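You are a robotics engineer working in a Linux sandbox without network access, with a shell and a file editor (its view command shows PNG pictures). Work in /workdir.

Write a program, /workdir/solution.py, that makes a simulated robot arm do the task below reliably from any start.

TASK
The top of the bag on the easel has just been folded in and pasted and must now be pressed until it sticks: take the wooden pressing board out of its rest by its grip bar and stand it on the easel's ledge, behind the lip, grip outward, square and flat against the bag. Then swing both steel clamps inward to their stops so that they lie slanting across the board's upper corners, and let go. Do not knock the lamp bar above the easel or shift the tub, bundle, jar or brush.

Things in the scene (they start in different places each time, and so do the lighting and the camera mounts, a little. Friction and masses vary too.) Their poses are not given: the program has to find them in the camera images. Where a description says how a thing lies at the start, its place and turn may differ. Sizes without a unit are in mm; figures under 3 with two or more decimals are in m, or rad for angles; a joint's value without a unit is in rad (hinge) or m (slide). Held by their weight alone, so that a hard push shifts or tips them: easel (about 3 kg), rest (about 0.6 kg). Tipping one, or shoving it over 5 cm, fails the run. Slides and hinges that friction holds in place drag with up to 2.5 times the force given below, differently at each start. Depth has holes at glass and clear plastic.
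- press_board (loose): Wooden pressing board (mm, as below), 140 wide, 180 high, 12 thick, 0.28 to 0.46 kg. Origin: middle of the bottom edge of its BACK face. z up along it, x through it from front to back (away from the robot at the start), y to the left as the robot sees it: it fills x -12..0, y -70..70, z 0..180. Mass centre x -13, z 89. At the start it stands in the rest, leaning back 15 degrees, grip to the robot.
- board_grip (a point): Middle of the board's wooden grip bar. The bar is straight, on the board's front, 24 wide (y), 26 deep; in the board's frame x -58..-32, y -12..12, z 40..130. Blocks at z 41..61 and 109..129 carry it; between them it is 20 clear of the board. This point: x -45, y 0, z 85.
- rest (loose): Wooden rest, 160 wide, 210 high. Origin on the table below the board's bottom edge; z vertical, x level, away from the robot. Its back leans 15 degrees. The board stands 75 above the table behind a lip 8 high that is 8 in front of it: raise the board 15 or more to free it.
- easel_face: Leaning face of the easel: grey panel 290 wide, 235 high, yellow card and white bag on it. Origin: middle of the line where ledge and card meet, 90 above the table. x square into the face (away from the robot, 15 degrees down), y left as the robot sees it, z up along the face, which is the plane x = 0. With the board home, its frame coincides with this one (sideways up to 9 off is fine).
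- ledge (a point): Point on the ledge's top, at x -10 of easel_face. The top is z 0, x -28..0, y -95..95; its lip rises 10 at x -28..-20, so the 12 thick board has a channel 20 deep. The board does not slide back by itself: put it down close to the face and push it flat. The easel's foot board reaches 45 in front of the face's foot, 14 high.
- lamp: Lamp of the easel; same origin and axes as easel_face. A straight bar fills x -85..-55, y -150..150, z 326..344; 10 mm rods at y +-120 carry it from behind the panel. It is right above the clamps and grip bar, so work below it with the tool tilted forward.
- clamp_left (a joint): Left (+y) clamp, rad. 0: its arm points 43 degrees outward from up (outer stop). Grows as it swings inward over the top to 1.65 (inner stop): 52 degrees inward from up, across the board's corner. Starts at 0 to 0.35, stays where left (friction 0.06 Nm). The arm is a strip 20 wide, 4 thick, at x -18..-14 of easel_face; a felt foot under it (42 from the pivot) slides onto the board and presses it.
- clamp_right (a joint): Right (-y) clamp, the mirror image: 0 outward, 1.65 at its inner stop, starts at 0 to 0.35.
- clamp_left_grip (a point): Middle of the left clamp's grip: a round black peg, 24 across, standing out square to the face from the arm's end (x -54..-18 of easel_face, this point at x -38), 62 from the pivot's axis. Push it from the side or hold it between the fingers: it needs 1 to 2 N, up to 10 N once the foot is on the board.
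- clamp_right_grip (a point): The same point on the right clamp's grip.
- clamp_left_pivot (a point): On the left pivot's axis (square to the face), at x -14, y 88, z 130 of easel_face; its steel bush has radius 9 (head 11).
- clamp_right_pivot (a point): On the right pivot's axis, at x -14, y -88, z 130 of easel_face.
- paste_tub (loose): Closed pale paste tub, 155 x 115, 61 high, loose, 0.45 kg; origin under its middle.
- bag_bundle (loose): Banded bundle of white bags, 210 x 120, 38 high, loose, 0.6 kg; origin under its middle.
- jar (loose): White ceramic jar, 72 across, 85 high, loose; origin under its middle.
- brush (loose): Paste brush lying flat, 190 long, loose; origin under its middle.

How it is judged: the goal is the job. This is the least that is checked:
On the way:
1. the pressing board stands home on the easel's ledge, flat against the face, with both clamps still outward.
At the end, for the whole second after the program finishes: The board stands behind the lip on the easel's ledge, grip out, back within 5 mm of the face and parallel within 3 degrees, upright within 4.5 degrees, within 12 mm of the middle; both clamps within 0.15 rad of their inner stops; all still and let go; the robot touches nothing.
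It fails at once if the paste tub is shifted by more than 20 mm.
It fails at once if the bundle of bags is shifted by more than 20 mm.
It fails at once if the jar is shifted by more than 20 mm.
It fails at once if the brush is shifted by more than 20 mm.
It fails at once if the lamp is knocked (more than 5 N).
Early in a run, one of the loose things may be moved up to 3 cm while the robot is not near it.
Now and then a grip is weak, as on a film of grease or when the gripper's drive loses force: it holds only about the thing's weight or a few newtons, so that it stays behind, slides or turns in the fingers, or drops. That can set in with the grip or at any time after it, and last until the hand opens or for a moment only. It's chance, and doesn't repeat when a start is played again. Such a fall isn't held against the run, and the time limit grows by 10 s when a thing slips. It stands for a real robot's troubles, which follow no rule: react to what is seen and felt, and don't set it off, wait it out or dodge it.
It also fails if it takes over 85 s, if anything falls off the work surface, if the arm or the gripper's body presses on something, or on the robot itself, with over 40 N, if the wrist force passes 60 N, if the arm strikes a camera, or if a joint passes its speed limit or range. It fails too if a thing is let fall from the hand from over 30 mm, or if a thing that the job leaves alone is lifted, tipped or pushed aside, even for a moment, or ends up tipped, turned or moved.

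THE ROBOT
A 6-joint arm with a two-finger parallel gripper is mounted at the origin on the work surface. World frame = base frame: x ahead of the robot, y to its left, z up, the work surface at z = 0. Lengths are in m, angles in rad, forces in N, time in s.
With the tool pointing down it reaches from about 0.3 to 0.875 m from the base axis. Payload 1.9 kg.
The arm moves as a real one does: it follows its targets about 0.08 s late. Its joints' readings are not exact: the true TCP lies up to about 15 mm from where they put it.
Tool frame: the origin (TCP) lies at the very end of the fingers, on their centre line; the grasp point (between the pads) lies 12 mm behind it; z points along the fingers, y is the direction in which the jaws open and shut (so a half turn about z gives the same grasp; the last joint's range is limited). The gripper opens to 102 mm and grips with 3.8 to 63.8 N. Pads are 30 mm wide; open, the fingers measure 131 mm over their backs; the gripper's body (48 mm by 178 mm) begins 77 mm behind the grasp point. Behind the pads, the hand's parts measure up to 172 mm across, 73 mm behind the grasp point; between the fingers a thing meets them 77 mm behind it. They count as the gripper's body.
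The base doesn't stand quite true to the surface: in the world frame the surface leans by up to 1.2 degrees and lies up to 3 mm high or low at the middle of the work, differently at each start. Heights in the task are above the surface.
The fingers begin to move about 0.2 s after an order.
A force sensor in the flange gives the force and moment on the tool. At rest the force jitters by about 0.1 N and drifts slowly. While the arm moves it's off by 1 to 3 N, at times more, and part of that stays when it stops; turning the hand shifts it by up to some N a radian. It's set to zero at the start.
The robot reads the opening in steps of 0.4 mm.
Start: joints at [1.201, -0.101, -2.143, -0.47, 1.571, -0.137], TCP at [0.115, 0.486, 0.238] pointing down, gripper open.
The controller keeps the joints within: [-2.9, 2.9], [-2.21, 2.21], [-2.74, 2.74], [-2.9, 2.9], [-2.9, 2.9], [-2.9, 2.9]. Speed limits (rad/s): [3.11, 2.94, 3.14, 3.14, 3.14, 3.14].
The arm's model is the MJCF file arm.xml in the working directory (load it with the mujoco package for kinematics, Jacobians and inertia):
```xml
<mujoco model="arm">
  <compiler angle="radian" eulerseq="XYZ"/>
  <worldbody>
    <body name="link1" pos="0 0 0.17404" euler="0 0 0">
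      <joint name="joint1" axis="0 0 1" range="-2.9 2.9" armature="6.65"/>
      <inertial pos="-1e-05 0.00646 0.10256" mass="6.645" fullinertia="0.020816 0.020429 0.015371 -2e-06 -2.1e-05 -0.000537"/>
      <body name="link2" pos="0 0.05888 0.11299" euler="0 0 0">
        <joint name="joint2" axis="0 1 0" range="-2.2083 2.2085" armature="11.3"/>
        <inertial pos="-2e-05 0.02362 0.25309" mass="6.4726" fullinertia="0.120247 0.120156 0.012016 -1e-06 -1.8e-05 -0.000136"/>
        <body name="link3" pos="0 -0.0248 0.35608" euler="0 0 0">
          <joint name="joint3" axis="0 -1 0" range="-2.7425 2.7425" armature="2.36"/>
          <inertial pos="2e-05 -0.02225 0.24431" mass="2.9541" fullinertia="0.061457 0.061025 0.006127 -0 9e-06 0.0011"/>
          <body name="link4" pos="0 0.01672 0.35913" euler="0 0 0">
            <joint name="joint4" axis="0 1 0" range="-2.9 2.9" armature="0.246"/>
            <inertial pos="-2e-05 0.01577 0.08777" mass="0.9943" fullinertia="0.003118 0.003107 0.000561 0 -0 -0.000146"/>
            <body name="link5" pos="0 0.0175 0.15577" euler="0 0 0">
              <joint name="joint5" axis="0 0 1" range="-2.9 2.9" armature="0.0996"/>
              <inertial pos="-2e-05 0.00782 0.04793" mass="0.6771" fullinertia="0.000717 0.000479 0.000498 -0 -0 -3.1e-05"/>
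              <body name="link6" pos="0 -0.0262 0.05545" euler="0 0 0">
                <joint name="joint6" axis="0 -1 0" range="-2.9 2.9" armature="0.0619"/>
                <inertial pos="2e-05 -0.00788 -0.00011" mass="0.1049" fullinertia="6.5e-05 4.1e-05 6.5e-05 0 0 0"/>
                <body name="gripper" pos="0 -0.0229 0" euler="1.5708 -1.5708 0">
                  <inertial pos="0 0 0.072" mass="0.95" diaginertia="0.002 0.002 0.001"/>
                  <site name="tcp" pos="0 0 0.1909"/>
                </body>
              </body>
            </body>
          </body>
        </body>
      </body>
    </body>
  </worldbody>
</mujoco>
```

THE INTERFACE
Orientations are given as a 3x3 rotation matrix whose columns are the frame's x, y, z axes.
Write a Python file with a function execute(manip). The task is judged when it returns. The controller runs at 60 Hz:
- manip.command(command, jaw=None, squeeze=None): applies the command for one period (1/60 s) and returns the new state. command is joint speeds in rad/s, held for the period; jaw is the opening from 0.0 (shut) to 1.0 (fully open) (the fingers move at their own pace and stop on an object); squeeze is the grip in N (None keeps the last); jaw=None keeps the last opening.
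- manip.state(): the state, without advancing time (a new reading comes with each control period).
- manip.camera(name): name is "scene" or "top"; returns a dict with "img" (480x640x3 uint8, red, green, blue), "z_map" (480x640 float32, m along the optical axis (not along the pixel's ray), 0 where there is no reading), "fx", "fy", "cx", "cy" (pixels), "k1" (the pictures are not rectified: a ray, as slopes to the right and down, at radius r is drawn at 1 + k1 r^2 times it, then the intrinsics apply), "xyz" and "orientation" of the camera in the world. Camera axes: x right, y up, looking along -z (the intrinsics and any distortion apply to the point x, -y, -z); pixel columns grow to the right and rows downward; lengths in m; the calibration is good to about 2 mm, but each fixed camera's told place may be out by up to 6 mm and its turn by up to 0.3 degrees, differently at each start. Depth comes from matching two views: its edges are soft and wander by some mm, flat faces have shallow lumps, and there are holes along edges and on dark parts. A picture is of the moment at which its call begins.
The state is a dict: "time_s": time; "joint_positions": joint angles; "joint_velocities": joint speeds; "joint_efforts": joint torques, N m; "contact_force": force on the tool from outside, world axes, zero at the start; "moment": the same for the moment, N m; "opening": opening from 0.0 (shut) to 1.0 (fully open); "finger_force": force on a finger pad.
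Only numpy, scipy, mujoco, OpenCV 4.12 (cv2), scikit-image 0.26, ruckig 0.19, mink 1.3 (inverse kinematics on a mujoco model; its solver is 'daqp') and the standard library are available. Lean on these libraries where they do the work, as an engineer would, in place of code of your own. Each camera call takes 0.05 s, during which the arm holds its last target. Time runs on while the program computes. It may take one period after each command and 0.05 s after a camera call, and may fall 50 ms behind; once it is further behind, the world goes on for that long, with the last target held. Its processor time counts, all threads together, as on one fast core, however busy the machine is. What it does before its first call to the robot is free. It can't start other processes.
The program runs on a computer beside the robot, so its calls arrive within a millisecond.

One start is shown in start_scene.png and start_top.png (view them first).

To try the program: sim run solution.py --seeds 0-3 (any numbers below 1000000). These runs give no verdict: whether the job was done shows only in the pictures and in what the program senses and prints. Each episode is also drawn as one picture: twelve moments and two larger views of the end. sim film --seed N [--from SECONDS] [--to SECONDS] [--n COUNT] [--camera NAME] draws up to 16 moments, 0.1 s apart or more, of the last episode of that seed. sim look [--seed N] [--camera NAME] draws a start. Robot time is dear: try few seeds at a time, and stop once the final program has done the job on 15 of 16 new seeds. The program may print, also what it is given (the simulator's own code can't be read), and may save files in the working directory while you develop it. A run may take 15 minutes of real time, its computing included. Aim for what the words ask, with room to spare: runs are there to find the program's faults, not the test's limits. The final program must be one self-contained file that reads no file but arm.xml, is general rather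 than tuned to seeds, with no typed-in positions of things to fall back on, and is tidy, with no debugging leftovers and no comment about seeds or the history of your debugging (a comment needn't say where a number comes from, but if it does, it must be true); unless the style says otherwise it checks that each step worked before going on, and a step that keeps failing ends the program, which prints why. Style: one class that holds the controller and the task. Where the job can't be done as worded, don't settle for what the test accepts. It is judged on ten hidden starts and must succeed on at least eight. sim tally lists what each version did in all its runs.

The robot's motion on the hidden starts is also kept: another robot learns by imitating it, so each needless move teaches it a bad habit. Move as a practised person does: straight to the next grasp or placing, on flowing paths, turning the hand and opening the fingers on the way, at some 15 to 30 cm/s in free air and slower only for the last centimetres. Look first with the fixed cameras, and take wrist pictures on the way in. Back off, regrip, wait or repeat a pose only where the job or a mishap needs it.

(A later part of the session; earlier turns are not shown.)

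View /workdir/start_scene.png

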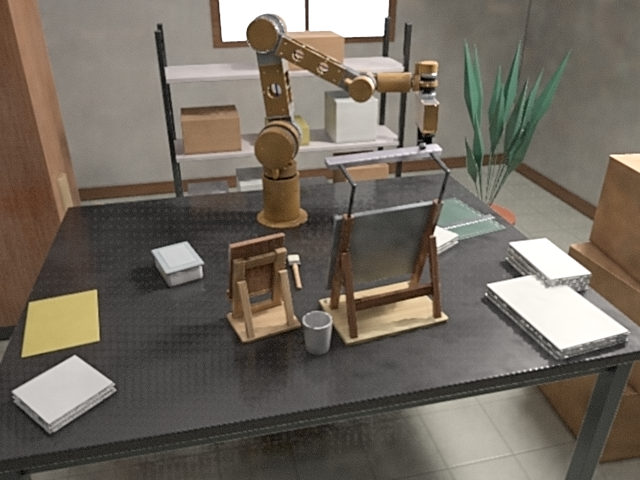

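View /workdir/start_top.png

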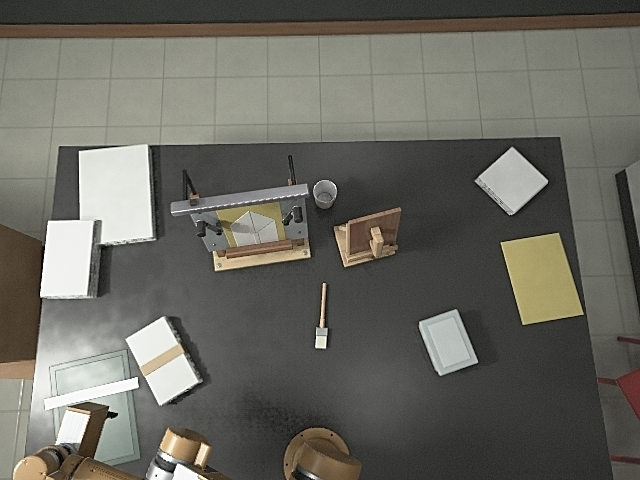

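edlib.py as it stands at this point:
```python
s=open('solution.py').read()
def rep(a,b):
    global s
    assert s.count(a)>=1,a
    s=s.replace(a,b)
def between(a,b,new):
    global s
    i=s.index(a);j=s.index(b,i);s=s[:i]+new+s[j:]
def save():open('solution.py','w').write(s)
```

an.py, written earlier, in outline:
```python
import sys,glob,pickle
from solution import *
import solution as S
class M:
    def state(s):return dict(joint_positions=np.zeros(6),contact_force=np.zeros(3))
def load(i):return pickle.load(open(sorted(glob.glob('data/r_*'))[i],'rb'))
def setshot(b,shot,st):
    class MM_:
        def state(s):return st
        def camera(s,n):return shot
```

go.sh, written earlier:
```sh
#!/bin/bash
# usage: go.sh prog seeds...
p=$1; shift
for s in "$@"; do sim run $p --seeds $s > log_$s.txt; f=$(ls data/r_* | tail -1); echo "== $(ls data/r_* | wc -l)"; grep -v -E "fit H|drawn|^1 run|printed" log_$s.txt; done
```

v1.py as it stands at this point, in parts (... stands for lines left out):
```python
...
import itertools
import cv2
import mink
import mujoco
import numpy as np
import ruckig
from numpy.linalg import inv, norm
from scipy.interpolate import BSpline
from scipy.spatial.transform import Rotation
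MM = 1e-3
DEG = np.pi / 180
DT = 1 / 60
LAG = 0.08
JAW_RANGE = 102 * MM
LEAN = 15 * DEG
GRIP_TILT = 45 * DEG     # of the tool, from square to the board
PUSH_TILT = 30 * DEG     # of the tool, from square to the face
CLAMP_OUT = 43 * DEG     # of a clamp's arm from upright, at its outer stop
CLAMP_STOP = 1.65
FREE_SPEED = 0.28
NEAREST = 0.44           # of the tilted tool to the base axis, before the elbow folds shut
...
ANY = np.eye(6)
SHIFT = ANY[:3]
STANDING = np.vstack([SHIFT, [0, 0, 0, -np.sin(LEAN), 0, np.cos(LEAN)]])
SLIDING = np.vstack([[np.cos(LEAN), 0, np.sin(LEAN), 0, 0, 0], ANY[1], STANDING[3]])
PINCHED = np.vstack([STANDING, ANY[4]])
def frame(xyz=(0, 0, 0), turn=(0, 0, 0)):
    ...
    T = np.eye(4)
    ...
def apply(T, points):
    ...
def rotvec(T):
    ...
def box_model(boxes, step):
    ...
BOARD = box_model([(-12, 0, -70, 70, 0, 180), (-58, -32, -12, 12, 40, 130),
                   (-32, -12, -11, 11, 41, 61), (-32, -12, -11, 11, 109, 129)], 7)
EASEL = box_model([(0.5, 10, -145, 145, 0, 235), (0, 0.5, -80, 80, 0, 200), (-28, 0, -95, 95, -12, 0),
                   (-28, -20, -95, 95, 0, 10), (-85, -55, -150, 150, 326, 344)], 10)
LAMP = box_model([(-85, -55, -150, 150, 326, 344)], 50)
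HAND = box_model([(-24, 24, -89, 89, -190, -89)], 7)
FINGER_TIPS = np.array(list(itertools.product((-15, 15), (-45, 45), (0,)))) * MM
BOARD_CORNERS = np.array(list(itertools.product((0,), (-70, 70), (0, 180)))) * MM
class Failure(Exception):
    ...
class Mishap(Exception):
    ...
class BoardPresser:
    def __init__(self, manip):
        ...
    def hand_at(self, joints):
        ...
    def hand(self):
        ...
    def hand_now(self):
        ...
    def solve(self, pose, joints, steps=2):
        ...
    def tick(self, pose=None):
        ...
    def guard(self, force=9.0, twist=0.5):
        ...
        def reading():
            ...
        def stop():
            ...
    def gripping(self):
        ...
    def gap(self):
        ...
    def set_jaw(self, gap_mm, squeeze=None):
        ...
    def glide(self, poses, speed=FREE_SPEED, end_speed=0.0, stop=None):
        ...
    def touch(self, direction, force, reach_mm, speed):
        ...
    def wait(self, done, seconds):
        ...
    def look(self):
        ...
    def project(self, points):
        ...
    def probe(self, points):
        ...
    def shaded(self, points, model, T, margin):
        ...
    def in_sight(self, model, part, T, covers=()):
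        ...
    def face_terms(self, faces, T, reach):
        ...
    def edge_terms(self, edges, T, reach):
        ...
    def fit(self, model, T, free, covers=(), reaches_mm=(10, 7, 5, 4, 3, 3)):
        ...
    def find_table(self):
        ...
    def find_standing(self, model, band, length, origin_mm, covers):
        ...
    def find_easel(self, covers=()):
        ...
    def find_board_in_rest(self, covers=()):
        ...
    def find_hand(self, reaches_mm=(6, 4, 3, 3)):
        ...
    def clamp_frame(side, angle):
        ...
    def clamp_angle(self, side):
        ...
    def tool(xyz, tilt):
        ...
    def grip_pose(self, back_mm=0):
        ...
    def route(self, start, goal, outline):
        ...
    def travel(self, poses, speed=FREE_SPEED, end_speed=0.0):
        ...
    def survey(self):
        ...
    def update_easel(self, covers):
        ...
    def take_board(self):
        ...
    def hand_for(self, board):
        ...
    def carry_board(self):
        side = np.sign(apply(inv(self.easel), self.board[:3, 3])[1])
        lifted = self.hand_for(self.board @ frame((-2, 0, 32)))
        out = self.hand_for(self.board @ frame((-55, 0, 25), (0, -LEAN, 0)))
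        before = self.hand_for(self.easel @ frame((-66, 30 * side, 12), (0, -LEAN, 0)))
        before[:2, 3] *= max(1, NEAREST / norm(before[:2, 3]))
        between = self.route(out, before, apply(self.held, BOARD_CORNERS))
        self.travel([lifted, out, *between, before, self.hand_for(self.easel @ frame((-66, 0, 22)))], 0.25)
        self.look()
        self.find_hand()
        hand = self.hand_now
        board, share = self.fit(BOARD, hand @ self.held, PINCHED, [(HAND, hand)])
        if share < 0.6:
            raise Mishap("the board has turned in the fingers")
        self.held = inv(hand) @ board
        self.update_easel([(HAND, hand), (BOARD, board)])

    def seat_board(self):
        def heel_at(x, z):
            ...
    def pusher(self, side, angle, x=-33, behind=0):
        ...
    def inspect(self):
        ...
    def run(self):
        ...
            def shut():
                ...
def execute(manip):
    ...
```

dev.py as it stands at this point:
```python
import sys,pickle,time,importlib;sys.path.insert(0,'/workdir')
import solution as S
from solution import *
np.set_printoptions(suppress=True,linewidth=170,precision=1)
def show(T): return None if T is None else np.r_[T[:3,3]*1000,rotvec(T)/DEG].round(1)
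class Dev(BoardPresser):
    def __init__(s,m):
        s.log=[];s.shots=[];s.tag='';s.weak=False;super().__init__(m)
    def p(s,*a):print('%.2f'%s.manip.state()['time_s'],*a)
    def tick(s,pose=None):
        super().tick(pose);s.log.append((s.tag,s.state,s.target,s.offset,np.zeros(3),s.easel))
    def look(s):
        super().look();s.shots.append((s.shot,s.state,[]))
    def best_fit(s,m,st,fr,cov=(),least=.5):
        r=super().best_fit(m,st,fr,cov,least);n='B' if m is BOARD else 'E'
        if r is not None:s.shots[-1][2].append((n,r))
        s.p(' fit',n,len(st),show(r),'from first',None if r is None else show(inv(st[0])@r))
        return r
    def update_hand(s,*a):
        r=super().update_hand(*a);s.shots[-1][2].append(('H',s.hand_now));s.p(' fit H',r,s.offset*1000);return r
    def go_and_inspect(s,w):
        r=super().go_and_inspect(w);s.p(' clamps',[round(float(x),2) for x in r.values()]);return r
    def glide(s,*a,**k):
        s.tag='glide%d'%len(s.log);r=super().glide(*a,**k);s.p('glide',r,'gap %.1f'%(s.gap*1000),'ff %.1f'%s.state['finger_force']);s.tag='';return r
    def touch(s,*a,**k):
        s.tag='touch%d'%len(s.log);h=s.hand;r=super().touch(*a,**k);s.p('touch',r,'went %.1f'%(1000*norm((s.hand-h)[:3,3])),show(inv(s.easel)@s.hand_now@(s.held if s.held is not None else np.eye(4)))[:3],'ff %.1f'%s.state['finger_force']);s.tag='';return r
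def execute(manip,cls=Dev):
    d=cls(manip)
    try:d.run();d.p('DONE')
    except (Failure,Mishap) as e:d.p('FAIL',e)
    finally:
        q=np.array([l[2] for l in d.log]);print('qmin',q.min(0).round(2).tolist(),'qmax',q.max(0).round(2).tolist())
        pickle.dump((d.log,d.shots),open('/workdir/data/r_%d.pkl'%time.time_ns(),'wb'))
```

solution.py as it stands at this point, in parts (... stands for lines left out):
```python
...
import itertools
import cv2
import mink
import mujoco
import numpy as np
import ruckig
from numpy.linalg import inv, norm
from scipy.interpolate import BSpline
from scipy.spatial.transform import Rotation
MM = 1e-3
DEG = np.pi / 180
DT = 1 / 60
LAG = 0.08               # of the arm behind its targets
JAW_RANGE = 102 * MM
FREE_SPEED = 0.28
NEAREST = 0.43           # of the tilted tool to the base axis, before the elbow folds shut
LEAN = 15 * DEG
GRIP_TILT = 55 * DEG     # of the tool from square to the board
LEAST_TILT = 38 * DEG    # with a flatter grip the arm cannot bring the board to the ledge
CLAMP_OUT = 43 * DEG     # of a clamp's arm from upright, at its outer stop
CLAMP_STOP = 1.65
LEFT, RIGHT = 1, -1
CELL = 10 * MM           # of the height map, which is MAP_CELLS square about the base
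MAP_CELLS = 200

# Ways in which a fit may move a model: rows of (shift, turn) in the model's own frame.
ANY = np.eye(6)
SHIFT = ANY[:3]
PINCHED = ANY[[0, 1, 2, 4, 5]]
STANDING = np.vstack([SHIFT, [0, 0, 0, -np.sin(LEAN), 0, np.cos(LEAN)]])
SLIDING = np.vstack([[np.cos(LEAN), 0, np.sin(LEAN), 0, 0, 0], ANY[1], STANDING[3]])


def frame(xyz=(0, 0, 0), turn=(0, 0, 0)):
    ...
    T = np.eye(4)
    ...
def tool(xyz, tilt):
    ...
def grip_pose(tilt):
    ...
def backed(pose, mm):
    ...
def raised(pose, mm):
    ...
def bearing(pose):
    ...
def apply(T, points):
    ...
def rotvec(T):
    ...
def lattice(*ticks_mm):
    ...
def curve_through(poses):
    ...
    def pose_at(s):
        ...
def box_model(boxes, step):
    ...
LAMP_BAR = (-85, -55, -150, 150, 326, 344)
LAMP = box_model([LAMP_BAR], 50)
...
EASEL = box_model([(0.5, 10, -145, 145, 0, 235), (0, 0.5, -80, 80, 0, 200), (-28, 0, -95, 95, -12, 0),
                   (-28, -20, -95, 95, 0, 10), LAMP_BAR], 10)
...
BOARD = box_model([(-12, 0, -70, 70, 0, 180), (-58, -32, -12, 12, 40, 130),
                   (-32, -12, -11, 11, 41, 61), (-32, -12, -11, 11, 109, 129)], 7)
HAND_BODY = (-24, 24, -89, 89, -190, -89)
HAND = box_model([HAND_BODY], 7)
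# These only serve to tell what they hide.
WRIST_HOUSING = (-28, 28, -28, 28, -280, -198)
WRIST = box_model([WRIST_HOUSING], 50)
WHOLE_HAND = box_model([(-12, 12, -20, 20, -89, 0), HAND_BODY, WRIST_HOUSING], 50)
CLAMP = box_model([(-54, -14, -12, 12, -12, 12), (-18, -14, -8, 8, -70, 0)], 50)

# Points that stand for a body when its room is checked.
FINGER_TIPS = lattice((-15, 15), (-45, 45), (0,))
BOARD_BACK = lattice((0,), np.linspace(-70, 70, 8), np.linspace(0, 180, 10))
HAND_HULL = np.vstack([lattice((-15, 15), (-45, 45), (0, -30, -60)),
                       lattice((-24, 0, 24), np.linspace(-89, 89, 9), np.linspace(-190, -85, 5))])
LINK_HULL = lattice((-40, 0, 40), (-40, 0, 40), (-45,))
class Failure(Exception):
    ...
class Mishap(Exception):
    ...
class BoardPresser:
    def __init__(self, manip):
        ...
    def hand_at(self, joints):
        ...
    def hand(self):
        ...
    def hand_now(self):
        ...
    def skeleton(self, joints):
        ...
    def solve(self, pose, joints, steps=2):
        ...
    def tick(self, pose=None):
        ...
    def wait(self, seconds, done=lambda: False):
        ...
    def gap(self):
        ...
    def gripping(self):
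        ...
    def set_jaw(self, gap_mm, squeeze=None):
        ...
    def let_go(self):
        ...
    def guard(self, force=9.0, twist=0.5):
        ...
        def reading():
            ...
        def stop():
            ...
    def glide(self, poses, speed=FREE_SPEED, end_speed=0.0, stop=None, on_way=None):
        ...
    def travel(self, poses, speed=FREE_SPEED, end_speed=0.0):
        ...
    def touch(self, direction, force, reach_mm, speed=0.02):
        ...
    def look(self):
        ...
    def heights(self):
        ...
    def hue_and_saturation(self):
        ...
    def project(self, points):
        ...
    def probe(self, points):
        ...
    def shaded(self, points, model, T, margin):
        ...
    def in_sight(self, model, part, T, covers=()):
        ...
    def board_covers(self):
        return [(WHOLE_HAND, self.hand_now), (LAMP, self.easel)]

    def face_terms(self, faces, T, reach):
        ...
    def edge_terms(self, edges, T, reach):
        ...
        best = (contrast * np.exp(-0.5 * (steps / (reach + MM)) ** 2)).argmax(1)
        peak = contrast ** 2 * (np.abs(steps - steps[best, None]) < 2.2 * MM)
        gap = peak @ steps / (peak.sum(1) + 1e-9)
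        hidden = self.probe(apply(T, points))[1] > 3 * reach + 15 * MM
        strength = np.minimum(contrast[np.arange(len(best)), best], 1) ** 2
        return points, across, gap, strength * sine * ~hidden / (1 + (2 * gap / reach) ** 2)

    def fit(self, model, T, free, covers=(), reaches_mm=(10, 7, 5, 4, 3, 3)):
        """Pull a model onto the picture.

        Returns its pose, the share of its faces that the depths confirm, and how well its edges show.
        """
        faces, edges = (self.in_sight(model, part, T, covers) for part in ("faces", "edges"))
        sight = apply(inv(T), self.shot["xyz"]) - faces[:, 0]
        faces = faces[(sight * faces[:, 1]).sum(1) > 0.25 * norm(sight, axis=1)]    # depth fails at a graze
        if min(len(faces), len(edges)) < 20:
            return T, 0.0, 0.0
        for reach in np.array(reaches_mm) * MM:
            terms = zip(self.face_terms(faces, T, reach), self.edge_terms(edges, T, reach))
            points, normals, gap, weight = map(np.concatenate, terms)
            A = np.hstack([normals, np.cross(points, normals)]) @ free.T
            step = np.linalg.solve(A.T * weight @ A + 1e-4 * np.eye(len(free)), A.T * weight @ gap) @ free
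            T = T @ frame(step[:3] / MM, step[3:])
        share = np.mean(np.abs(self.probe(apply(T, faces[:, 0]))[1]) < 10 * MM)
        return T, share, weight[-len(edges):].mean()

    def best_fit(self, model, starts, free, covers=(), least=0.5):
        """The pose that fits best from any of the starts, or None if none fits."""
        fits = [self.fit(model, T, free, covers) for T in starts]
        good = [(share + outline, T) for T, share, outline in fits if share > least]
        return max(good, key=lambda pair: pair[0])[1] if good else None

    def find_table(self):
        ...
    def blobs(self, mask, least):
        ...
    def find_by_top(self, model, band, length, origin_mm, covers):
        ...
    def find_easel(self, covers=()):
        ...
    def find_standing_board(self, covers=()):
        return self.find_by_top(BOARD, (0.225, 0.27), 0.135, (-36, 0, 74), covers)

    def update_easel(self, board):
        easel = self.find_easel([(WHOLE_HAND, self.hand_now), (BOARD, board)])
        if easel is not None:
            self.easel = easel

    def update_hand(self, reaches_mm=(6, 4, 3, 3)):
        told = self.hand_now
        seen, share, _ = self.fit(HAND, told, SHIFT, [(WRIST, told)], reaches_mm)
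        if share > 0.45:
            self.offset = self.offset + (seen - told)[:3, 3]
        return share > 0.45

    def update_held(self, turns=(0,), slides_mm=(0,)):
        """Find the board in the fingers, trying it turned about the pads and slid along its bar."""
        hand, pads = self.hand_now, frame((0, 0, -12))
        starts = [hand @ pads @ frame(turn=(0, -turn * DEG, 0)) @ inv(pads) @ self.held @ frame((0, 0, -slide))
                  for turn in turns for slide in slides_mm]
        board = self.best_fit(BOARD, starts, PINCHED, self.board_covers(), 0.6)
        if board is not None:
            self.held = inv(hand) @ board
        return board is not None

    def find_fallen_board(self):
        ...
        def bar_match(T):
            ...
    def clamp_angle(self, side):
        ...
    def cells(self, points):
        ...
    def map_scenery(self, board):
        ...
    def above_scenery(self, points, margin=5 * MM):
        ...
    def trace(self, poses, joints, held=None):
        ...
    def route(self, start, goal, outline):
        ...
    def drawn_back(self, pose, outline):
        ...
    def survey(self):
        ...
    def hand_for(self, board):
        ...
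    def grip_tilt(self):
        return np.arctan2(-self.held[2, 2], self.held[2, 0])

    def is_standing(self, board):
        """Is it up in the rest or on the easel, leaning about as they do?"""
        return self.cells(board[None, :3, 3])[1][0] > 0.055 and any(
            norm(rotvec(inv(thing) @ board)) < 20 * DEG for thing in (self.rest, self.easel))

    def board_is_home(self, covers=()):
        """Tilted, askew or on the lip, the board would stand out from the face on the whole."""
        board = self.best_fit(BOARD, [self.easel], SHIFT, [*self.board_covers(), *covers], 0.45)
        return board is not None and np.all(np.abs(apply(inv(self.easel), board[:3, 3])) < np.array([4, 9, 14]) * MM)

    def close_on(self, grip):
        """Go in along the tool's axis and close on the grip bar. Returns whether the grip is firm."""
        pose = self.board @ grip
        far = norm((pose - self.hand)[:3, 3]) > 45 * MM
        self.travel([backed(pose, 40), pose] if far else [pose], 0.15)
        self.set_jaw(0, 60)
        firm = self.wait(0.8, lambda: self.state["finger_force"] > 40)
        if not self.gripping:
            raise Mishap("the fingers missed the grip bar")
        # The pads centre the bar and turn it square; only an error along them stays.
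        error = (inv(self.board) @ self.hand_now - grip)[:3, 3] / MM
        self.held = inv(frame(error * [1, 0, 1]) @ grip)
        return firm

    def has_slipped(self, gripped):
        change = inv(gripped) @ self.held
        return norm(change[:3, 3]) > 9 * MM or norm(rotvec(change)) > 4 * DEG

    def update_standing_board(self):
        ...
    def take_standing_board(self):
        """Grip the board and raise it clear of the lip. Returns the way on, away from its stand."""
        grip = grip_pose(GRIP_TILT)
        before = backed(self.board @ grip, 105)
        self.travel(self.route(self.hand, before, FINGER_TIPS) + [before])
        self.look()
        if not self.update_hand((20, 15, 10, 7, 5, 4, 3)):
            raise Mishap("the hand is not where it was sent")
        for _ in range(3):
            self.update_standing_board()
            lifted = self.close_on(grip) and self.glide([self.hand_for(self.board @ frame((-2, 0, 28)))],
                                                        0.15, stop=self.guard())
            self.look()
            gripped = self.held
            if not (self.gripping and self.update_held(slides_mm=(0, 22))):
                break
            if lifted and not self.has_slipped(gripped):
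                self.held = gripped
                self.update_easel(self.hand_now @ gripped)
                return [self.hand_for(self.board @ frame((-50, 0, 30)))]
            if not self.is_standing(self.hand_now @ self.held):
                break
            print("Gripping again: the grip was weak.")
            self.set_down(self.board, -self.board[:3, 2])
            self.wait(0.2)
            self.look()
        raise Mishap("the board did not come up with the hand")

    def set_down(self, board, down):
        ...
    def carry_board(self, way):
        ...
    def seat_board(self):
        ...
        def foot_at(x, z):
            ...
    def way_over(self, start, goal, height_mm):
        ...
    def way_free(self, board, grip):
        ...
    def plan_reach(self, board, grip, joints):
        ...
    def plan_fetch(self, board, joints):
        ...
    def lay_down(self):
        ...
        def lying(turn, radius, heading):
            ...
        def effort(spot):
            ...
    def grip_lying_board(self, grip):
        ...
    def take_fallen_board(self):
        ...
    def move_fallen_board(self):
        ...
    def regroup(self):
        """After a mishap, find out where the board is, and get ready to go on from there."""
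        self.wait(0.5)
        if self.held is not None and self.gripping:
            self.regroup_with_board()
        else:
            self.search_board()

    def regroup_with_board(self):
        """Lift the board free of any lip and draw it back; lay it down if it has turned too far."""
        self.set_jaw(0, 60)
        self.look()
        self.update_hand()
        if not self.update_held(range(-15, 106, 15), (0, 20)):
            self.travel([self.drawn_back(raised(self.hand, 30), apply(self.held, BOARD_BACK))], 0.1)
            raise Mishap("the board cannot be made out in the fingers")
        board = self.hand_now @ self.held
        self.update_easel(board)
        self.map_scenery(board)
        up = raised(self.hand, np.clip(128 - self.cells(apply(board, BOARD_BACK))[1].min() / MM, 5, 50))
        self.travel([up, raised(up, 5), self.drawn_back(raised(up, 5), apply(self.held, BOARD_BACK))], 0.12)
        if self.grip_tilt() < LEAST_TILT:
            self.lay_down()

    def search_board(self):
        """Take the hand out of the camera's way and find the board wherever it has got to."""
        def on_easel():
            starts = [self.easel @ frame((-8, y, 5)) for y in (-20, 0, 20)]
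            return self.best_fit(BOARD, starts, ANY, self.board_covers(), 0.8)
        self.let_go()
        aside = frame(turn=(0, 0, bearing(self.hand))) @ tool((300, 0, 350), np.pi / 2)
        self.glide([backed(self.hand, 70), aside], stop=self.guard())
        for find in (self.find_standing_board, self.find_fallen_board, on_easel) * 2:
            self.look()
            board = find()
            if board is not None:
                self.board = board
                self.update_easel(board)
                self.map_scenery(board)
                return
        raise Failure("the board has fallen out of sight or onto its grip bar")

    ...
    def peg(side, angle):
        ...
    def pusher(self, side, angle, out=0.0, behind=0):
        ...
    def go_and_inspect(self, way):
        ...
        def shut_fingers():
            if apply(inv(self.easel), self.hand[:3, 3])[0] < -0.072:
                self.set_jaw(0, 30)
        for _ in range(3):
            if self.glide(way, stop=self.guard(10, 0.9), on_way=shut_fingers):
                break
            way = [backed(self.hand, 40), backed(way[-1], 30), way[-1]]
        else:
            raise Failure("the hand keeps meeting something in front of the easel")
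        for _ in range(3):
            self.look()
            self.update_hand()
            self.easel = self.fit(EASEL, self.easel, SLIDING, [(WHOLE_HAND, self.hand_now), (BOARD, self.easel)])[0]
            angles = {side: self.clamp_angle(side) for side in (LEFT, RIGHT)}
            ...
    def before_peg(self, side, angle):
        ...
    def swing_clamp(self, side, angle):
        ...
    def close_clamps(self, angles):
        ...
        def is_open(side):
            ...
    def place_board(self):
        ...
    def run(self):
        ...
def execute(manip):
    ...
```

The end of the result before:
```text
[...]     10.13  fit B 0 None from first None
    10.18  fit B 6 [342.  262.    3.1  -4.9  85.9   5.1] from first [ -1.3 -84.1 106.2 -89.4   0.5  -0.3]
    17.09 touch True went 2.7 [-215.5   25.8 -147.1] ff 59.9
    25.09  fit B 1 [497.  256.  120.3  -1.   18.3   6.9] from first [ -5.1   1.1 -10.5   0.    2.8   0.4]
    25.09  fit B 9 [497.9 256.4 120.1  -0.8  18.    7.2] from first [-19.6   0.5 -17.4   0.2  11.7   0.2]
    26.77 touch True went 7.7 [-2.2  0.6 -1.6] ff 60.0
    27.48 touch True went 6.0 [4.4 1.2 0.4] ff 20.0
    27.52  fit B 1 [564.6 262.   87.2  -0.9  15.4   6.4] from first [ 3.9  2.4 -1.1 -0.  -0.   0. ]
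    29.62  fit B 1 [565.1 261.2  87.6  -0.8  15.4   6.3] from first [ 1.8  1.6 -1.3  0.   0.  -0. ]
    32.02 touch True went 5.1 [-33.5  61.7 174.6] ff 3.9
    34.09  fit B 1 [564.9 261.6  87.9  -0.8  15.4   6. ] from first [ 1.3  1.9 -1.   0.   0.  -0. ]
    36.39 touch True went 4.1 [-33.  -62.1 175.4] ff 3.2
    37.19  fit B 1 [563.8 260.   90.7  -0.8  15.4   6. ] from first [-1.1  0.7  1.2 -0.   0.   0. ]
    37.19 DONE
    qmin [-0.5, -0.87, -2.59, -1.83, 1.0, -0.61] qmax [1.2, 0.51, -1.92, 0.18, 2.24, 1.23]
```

```bash
cd /workdir; python - <<'E'
from edlib import *
rep('''        return [(WHOLE_HAND, self.hand_now), (LAMP, self.easel)]
''','''        hand = self.hand_now
        link = frame(self.offset / MM) @ self.arm.get_transform_frame_to_world("link5", "body").as_matrix()
        return [(WHOLE_HAND, hand), (WRIST_LINK, link), (LAMP, self.easel)]
''')
rep('CLAMP = box','WRIST_LINK = box_model([(-35, 35, -35, 35, -190, 60)], 50)\nCLAMP = box')
between('    def board_is_home','    def close_on','''    def board_is_home(self, covers=()):
        """Tilted, askew or on the lip, the board would stand out from the face on the whole."""
        self.easel = self.fit(EASEL, self.easel, SLIDING, [(WHOLE_HAND, self.hand_now), (BOARD, self.easel)])[0]
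        board = self.best_fit(BOARD, [self.easel], SHIFT, [*self.board_covers(), *covers], 0.45)
        if board is None:
            return False
        x, y, z = apply(inv(self.easel), board[:3, 3]) / MM
        return x > -4 and abs(y) < 9 and abs(z) < 14

''')
rep('''            self.easel = self.fit(EASEL, self.easel, SLIDING, [(WHOLE_HAND, self.hand_now), (BOARD, self.easel)])[0]
            angles''','''            angles''')
between('    def regroup_with_board','    def search_board','''    def regroup_with_board(self):
        """Lift the board free of any lip and draw it back; lay it down if it has turned too far."""
        self.set_jaw(0, 60)
        self.look()
        self.update_hand()
        # A board that already hung flat below the hand has no cause to turn further.
        if not self.update_held(range(-15, 106, 15), (0, 20)) and (self.hand_now @ self.held)[2, 0] > -0.8:
            self.travel([self.drawn_back(raised(self.hand, 30), apply(self.held, BOARD_BACK))], 0.1)
            raise Mishap("the board cannot be made out in the fingers")
        board = self.hand_now @ self.held
        height = self.cells(apply(board, BOARD_BACK))[1].min() / MM
        if board[2, 0] < -0.8 and height < 45:
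            self.touch(-self.table[:3, 2], 2, height + 10, 0.03)
            self.search_board()
            return
        self.update_easel(board)
        self.map_scenery(board)
        up = raised(self.hand, np.clip(128 - height, 5, 50))
        self.travel([up, self.drawn_back(raised(up, 5), apply(self.held, BOARD_BACK))], 0.12)
        if self.grip_tilt() < LEAST_TILT:
            self.lay_down()

''')
rep('self.travel([up, self.drawn_back','self.travel([up, raised(up, 5), self.drawn_back')
save()
E
python - <<'E'
from an import *
from dev import show
log,shots=load(29);b=BoardPresser(M());setshot(b,*shots[0][:2]);b.table=b.find_table();b.easel=b.find_easel()
setshot(b,*shots[6][:2]);b.offset=log[-1][3];b.held=inv(grip_pose(0));print(b.state['time_s'],b.update_held(range(-15,106,15),(0,20)),show(grip_pose(0)@b.held))
E
i(){ echo "$1">inj.json; ./go.sh inj.py $2 | grep -v -E "clamps|fit B 1 "; }; i '["drop",3.0,0.3]' 18; i '["weak",0.95,99]' 20; i '["drop",3.7,0.3]' 21; i '["weak",2.0,0.25]' 22
```

```text
13.1667 True [19.5  0.9 -3.6  0.2 -0.9  0.6]
== 33
seed 18: ran (36.97 s, 0.38 s of it while the program computed)
  peaks (forces smoothed over 0.04 s; joint_speed as a share of its limit): {'wrist_N': 11.61, 'joint_speed': 0.49}
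    4.45  fit B 2 [588.8 201.5 103.   -0.8  13.9   8.1] from first [-0.8  0.2  0.5  0.   0.2  0.1]
    6.98 glide False gap 26.9 ff 0.0
    Trying again: the board met something or slipped on its way to the ledge.
    9.45  fit B 0 None from first None
    9.50  fit B 6 [ 328.2 -246.9   -9.    -4.7   88.7    3. ] from first [ -0.5  91.1 107.2  88.8   1.6  -1.5]
    16.12 touch True went 4.4 [-190.9 -117.1 -142.6] ff 59.0
    25.40 touch True went 4.4 [-2.  -0.2  2. ] ff 60.0
    25.80 touch True went 3.0 [ 0.9 -0.7  2.4] ff 20.0
    30.37 touch True went 5.4 [-32.8  61.4 174.1] ff 4.3
    34.77 touch True went 5.4 [-33.3 -61.5 174.1] ff 4.0
    35.58 DONE
    qmin [-0.93, -0.88, -2.69, -1.9, 0.85, -1.57] qmax [1.2, 0.47, -2.11, 0.21, 2.17, 0.1]
== 34
seed 20: ran (21.98 s, 0.05 s of it while the program computed)
  peaks (forces smoothed over 0.04 s; joint_speed as a share of its limit): {'wrist_N': 10.61, 'joint_speed': 0.49}
    4.32 glide False gap 24.1 ff 16.6
    4.37  fit B 2 [616.9 203.2  70.5  -2.7  15.3  12.1] from first [-0.4 -0.4 -8.1 -0.   0.7  0.1]
    Gripping again: the grip was weak.
    4.47 touch True went 0.1 [ 68.6 384.9   7.2] ff 16.5
    6.37  fit B 2 [627.4 204.8 104.4  -2.4  13.1  13. ] from first [ 1.3 -0.2  2.2  0.1 -0.9  0.8]
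    10.48 touch True went 7.4 [-2.5 -0.1 -2.6] ff 60.0
    10.92 touch True went 3.4 [ 0.6 -1.2 -2.4] ff 20.1
    15.35 touch True went 2.7 [-33.   62.7 175.5] ff 3.1
    19.82 touch True went 4.7 [-33.6 -61.6 174.5] ff 4.1
    20.63 DONE
    qmin [-0.94, -0.24, -2.69, -1.97, 1.35, -0.83] qmax [1.2, 0.48, -1.97, -0.47, 2.25, 0.01]
== 35
seed 21: ran (20.92 s)
  peaks (forces smoothed over 0.04 s; joint_speed as a share of its limit): {'wrist_N': 16.81, 'joint_speed': 0.35}
    0.05  fit B 2 [ 572.6 -191.9   80.9    0.1   15.8   -2.8] from first [ 0.8  0.5 -1.9  0.1  0.  -0.3]
    5.58  fit B 2 [ 576.7 -191.6  112.4   -0.2   16.2   -2.4] from first [-2.   1.  -0.6 -0.   0.7 -0.1]
    8.82 glide False gap 26.6 ff 0.0
    9.27 touch True went 7.1 [-2.  -0.2  7.3] ff 60.0
    9.72 touch True went 3.5 [1.2 0.4 8.2] ff 20.0
    14.37 touch True went 7.1 [-33.4  60.4 172.3] ff 4.5
    18.80 touch True went 4.7 [-32.9 -62.  175.6] ff 3.8
    19.62 DONE
    qmin [-0.54, -0.47, -2.52, -1.73, 1.04, -0.55] qmax [1.2, 0.63, -1.75, -0.47, 1.94, 0.52]
== 36
seed 22: ran (31.69 s, 0.54 s of it while the program computed)
  peaks (forces smoothed over 0.04 s; joint_speed as a share of its limit): {'wrist_N': 14.81, 'joint_speed': 0.64}
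    4.73  fit B 2 [631.8 163.  105.6  -0.   14.9  -2.2] from first [-0.7  7.8  1.8 -0.  -0.1 -0.4]
    6.13 glide False gap 24.1 ff 3.8
    Trying again: the hand met something or the grip gave way.
    6.74  fit B 18 [380.8 -32.9 159.9  -1.2  80.8   1.1] from first [-127.8   -0.8   27.5    0.1   80.5    0.1]
    10.31 touch True went 4.7 [-188.7  464.2 -141.7] ff 60.1
    20.09 touch True went 5.7 [-2.1 -0.7  0.9] ff 60.0
    20.59 touch True went 4.0 [ 1.  -2.3  0.6] ff 20.2
    25.07 touch True went 3.7 [-32.6  62.2 175.2] ff 5.2
    29.49 touch True went 5.1 [-33.7 -61.4 174.2] ff 4.1
    30.31 DONE
    qmin [-0.92, -0.27, -2.7, -1.88, 1.45, -0.94] qmax [1.2, 0.55, -1.61, 0.2, 2.24, 0.7]
```

```bash
cd /workdir; grep -E "fit H|fit B" log_22.txt | head -8; cat > t12.py <<'E'
from an import *
from dev import show
ims=[]
for i in list(range(16,36)):
    log,shots=load(i);b=BoardPresser(M())
    shot,st,it=shots[1];setshot(b,shot,st);T=b.hand_now;o=[]
    for re in ((20,15,10,7,5,4,3),(20,15,12,10,8,6,5,4,3)):
        H,sh,ol=b.fit(HAND,T,SHIFT,[(WRIST,T)],re);o+=[(H-T)[:3,3]*1000,round(ol,2)]
    print(i,*o,'later',log[min(len(log)-1,600)][3]*1000)
    if i==35:cv2.imwrite('pics/a.png',draw(b,it,8))
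E
python t12.py
```

View /workdir/pics/a.png

```text
    0.05  fit B 1 [624.1 155.7  72.9  -0.   15.4  -2. ] from first [-1.8  0.1 -1.4  0.1 -0.  -0.5]
    2.63  fit H True [-1.5 -7.7 11.6]
    2.63  fit B 1 [624.4 155.   72.7  -0.1  15.4  -1.9] from first [-0.6 -0.7 -1.3 -0.2 -0.   0.9]
    4.73  fit B 2 [631.8 163.  105.6  -0.   14.9  -2.2] from first [-0.7  7.8  1.8 -0.  -0.1 -0.4]
    6.68  fit H True [-0.1 -1.4  9. ]
    6.74  fit B 18 [380.8 -32.9 159.9  -1.2  80.8   1.1] from first [-127.8   -0.8   27.5    0.1   80.5    0.1]
    18.56  fit H True [-0.7 -2.8  8.9]
    18.56  fit B 1 [ 543.2 -274.1  130.8   -0.9   15.5    5.1] from first [-0.2 -0.3 -1.3  0.   0.2  0.4]
16 [0.6 2.6 6.8] 0.51 [0.6 2.5 6.8] 0.52 later [0.5 0.  5. ]
17 [ 5.1  2.9 12.1] 0.55 [ 5.1  2.9 12. ] 0.56 later [ 5.6  3.  13. ]
18 [ 1.   0.7 10.3] 0.45 [ 1.   0.7 10.3] 0.45 later [0. 0. 0.]
19 [-5.   2.   2.7] 0.48 [-5.1  2.2  2.7] 0.49 later [-3.1 -0.3  3. ]
20 [ 1.   0.9 10.2] 0.43 [ 1.   0.9 10.3] 0.44 later [ 1.3 -0.6  7.6]
21 [2.5 5.1 4.1] 0.53 [2.5 5.1 4.1] 0.53 later [2.3 4.5 2.1]
22 [5.2 5.8 6.6] 0.47 [5.2 5.8 6.6] 0.47 later [5.2 5.8 6.6]
23 [-5.1  3.   2.5] 0.47 [-5.   3.1  2.3] 0.47 later [-3.3 -0.2  2.2]
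24 [-2.   7.9  8.2] 0.51 [-2.   8.   8.1] 0.51 later [0.9 3.8 7.7]
25 [2.2 3.1 7.6] 0.45 [2.2 3.  7.4] 0.47 later [2.2 3.1 7.6]
26 [-2.2 -2.3  8.7] 0.45 [-2.2 -2.3  8.7] 0.46 later [-0.7 -4.1  8.5]
27 [ 2.  -2.5  9.2] 0.51 [ 2.  -2.5  9.2] 0.51 later [ 2.  -2.5  9.2]
28 [-3.8  5.8  3.5] 0.5 [-3.9  5.8  3.4] 0.51 later [-3.8  5.8  3.5]
29 [2.7 4.4 2.9] 0.54 [2.6 4.3 3. ] 0.52 later [3.7 2.5 1.7]
30 [4.  8.4 5. ] 0.48 [4.  8.4 5.1] 0.48 later [6.6 7.2 4.1]
31 [ 2.  -2.5  9.2] 0.51 [ 2.  -2.5  9.2] 0.51 later [ 2.  -2.5  9.2]
32 [2.7 4.4 2.9] 0.54 [2.6 4.3 3. ] 0.52 later [3.7 2.5 1.7]
33 [ 0.5 -1.6  9.6] 0.46 [ 0.5 -1.6  9.6] 0.46 later [ 1.7 -4.9  9.4]
34 [ 5.5  5.9 12.6] 0.51 [ 5.5  5.9 12.6] 0.5 later [ 6.2  8.  13.6]
35 [-1.5 -7.7 11.6] 0.35 [-1.5 -7.9 11.5] 0.35 later [-0.1 -1.4  9. ]
```

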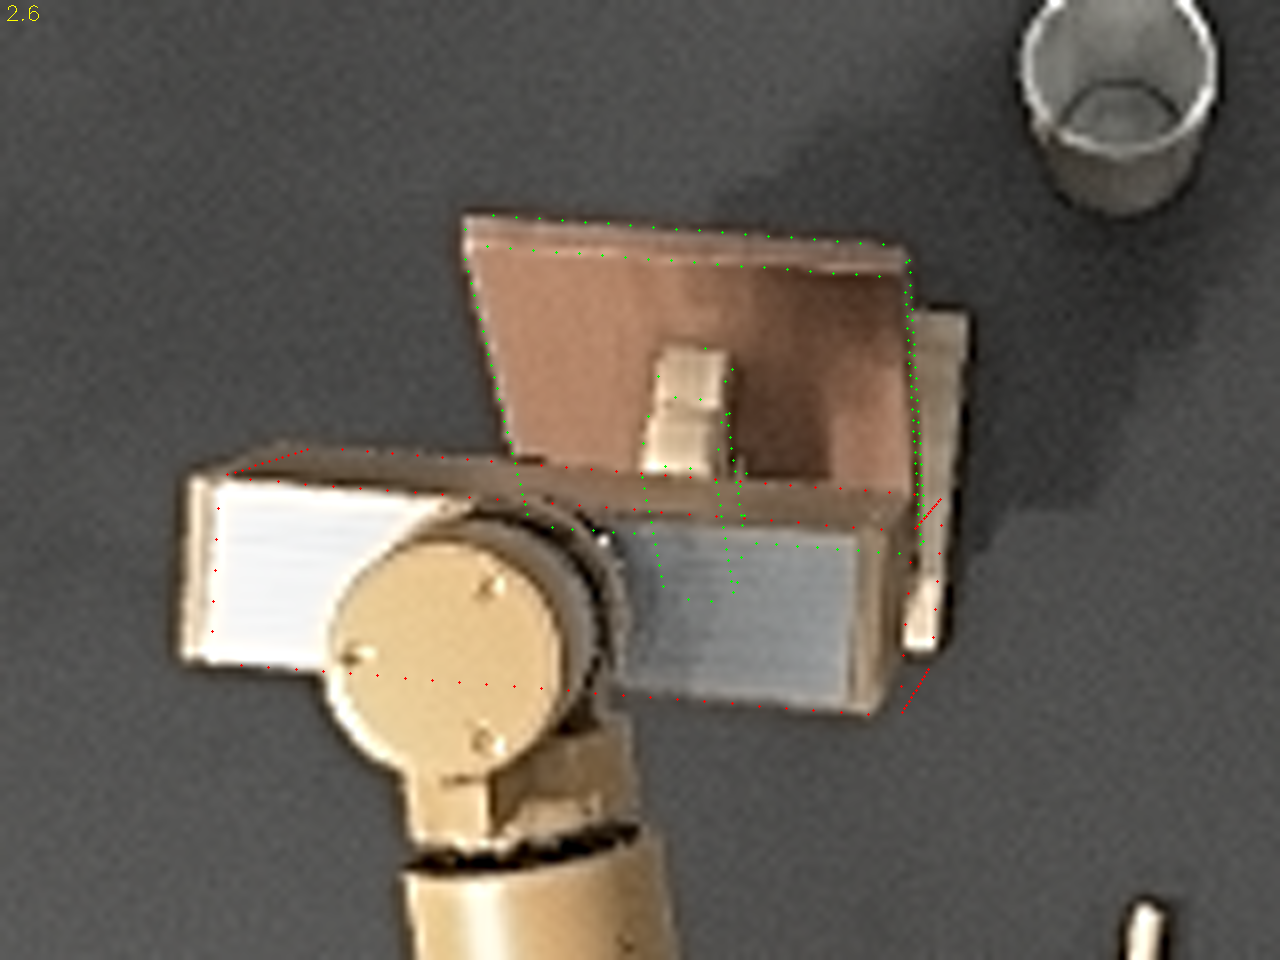

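```bash
cd /workdir; python - <<'E'
from edlib import *
between('    def update_hand','    def update_held','''    def update_hand(self, first=False):
        """Find the gripper's body. Its short ends are easily mistaken, so it is tried at several places."""
        told = seen = self.hand_now
        covers = [(WRIST, told)]
        if first:
            seen = self.fit(HAND, told, SHIFT, covers, (20, 15, 10, 7, 5))[0]
        starts = [seen @ frame((0, y, 0)) for y in (range(-15, 16, 5) if first else (-4, 0, 4))]
        seen = self.best_fit(HAND, starts, SHIFT, covers, 0.6, (4, 3, 3))
        if seen is not None:
            self.offset = self.offset + (seen - told)[:3, 3]
        return seen is not None

''')
rep('self.update_hand((20, 15, 10, 7, 5, 4, 3))','self.update_hand(first=True)')
rep('reaches_mm=(10, 7, 5, 4, 3, 3)','reaches_mm=REACHES')
rep('covers=(), least=0.5):','covers=(), least=0.5, reaches_mm=REACHES):')
rep('self.fit(model, T, free, covers) for','self.fit(model, T, free, covers, reaches_mm) for')
rep('\n# Ways in which','''
# How far, in mm, each round of a fit searches.
REACHES = (10, 7, 5, 4, 3, 3)
# Ways in which''')
rep('return norm(change[:3, 3]) > 9 * MM','return norm(change[[0, 2], 3]) > 9 * MM')
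save()
s=open('dev.py').read()
s=s.replace("least=.5):\n        r=super().best_fit(m,st,fr,cov,least);","*a):\n        r=super().best_fit(m,st,fr,cov,*a)\n        if m is HAND:return r\n        ").replace("def update_hand(s,*a):\n        r=super().update_hand(*a)","def update_hand(s,**a):\n        r=super().update_hand(**a)")
open('dev.py','w').write(s)
E
cat > t12.py <<'E'
from an import *
import time
for i in list(range(16,36)):
    log,shots=load(i);b=BoardPresser(M());o=[]
    for k,(shot,st,it) in enumerate([s for s in shots if any(n=='H' for n,_ in s[2])][:6]):
        setshot(b,shot,st);t=time.process_time();r=b.update_hand(first=k==0);o+=[b.offset*1000 if r else None]
        if k==0:t0=time.process_time()-t
    print(i,round(t0,3),*o)
    if i==35:
      for dy in(-.015,.015):
        b.offset=np.array([.012,dy,-.008]);setshot(b,*shots[1][:2]);b.update_hand(first=True);print(b.offset*1000)
E
OMP_NUM_THREADS=1 python t12.py; sed -n 1,60p solution.py >/dev/null; python -m pyflakes solution.py 2>/dev/null; awk 'length>120' solution.py; wc -l solution.py
```

```text
16 0.02 [0.6 2.5 6.8] [0.9 0.2 4.7] [-0.   1.8  5.5] [-0.9  1.2  6.1] [-0.9  2.1  5.3]
17 0.018 [ 5.1  2.9 12. ] [ 5.7  3.  12.4] [ 4.9  3.  12.4] [ 4.3  1.8 12.7] [ 4.5  2.6 11.9]
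18 0.019 [ 0.9  0.7 10.4] [1.1 0.9 9.9] [ 0.9  0.3 11.3] [ 0.9  0.7 10.6] [ 1.   0.9 10.6] [ 0.9  0.8 10.7]
19 0.02 [-5.1  2.2  2.8] [-3.3 -0.4  2.2] [-5.1  2.7  2. ] [-3.6 -1.   4.1] [-4.3  0.4  2.4]
20 0.018 [ 0.9  0.8 10.4] [ 1.3 -0.7  7.7] [ 1.1 -0.3  8.9] [ 0.7 -0.7  7.9] [0.7 1.3 8.9] [-0.5  0.3  9.5]
21 0.018 [2.4 5.1 4.3] [2.2 4.5 2.1] [1.9 2.9 1.7] [1.3 4.5 3.2] [0.7 1.9 2.3] [0.8 3.4 2.5]
22 0.019 [5.2 5.8 6.7] [6.6 2.3 4.5] [5.3 5.4 5.9] [6.2 0.9 5.3] [5.6 3.4 7.7]
23 0.018 [-5.1  3.   2.4] [-3.4 -0.3  2.1] [-5.1  2.8  2. ] [-3.5 -1.   3.7] [-4.4  0.6  3.4]
24 0.018 [-2.   7.9  8.1] [0.8 3.8 7.8] [-1.6  6.7  8.3] [0.8 2.7 7.8] [-1.2  6.1  9.7]
25 0.018 [2.2 3.  7.7] [0.2 5.3 7.6] [-1.4  7.   8.3] [0.6 4.1 7.6] [-0.2  4.7  7.3]
26 0.018 [-2.2 -2.3  8.7] [-0.9 -3.8  8.6] [-0.7 -4.2  8.6] [-0.9 -3.4  8.7] [-2.3 -2.6  7.6] [-3.1 -3.7 11.7]
27 0.018 [ 2.  -2.2  9.3]
28 0.018 [-4.   5.8  3.8] [-4.   6.   3.5] [-4.5  7.5  4.2] [-5.9  9.7  3.4] [-5.1  5.5  4.3] [-5.8  8.   5. ]
29 0.019 [2.6 4.4 2.9] [3.6 2.6 1.5] [5.8 0.8 1. ] [ 5.8  0.8 -0.2] [5.6 0.4 1.2] [5.5 1.4 2. ]
30 0.019 [3.9 8.3 5.3] [6.6 7.5 4.4] [6.4 8.3 5.5] [6.6 7.1 4.3] [6.6 7.5 4.6] [6.9 7.5 3.8]
31 0.019 [ 2.  -2.2  9.3] [2.3 0.3 8.5] [ 1.  -0.4 10.6] [ 1.9 -1.7 10.1] [ 1.2 -0.8  9.5]
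32 0.02 [2.6 4.4 2.9] [3.6 2.6 1.5] [3.4 3.  1.2] [2.1 4.6 2. ] [2.7 2.7 2.5] [2.  3.5 1.9]
33 0.019 [ 0.7 -1.6  9.6] [ 1.7 -4.6  9.5] [ 0.4 -1.9  9. ] [ 1.3 -5.1 11.7] [ 0.5 -3.4 10.9]
34 0.018 [ 5.4  5.9 12.8] [ 6.2  7.9 13.7] [ 3.9  7.4 16.4] [ 4.7  5.9 13.3] [ 4.2  8.1 14.4]
35 0.018 [-0.8 -0.8 11.8] [-0.  -1.3  9.2] [-0.7 -2.8  8.9] [-1.5 -0.6  9.6] [-1.5 -2.9 10.8] [-2.  -1.8 10.8]
[-1.4 -0.4 11.7]
[-0.9 -0.1 11. ]
989 solution.py
```

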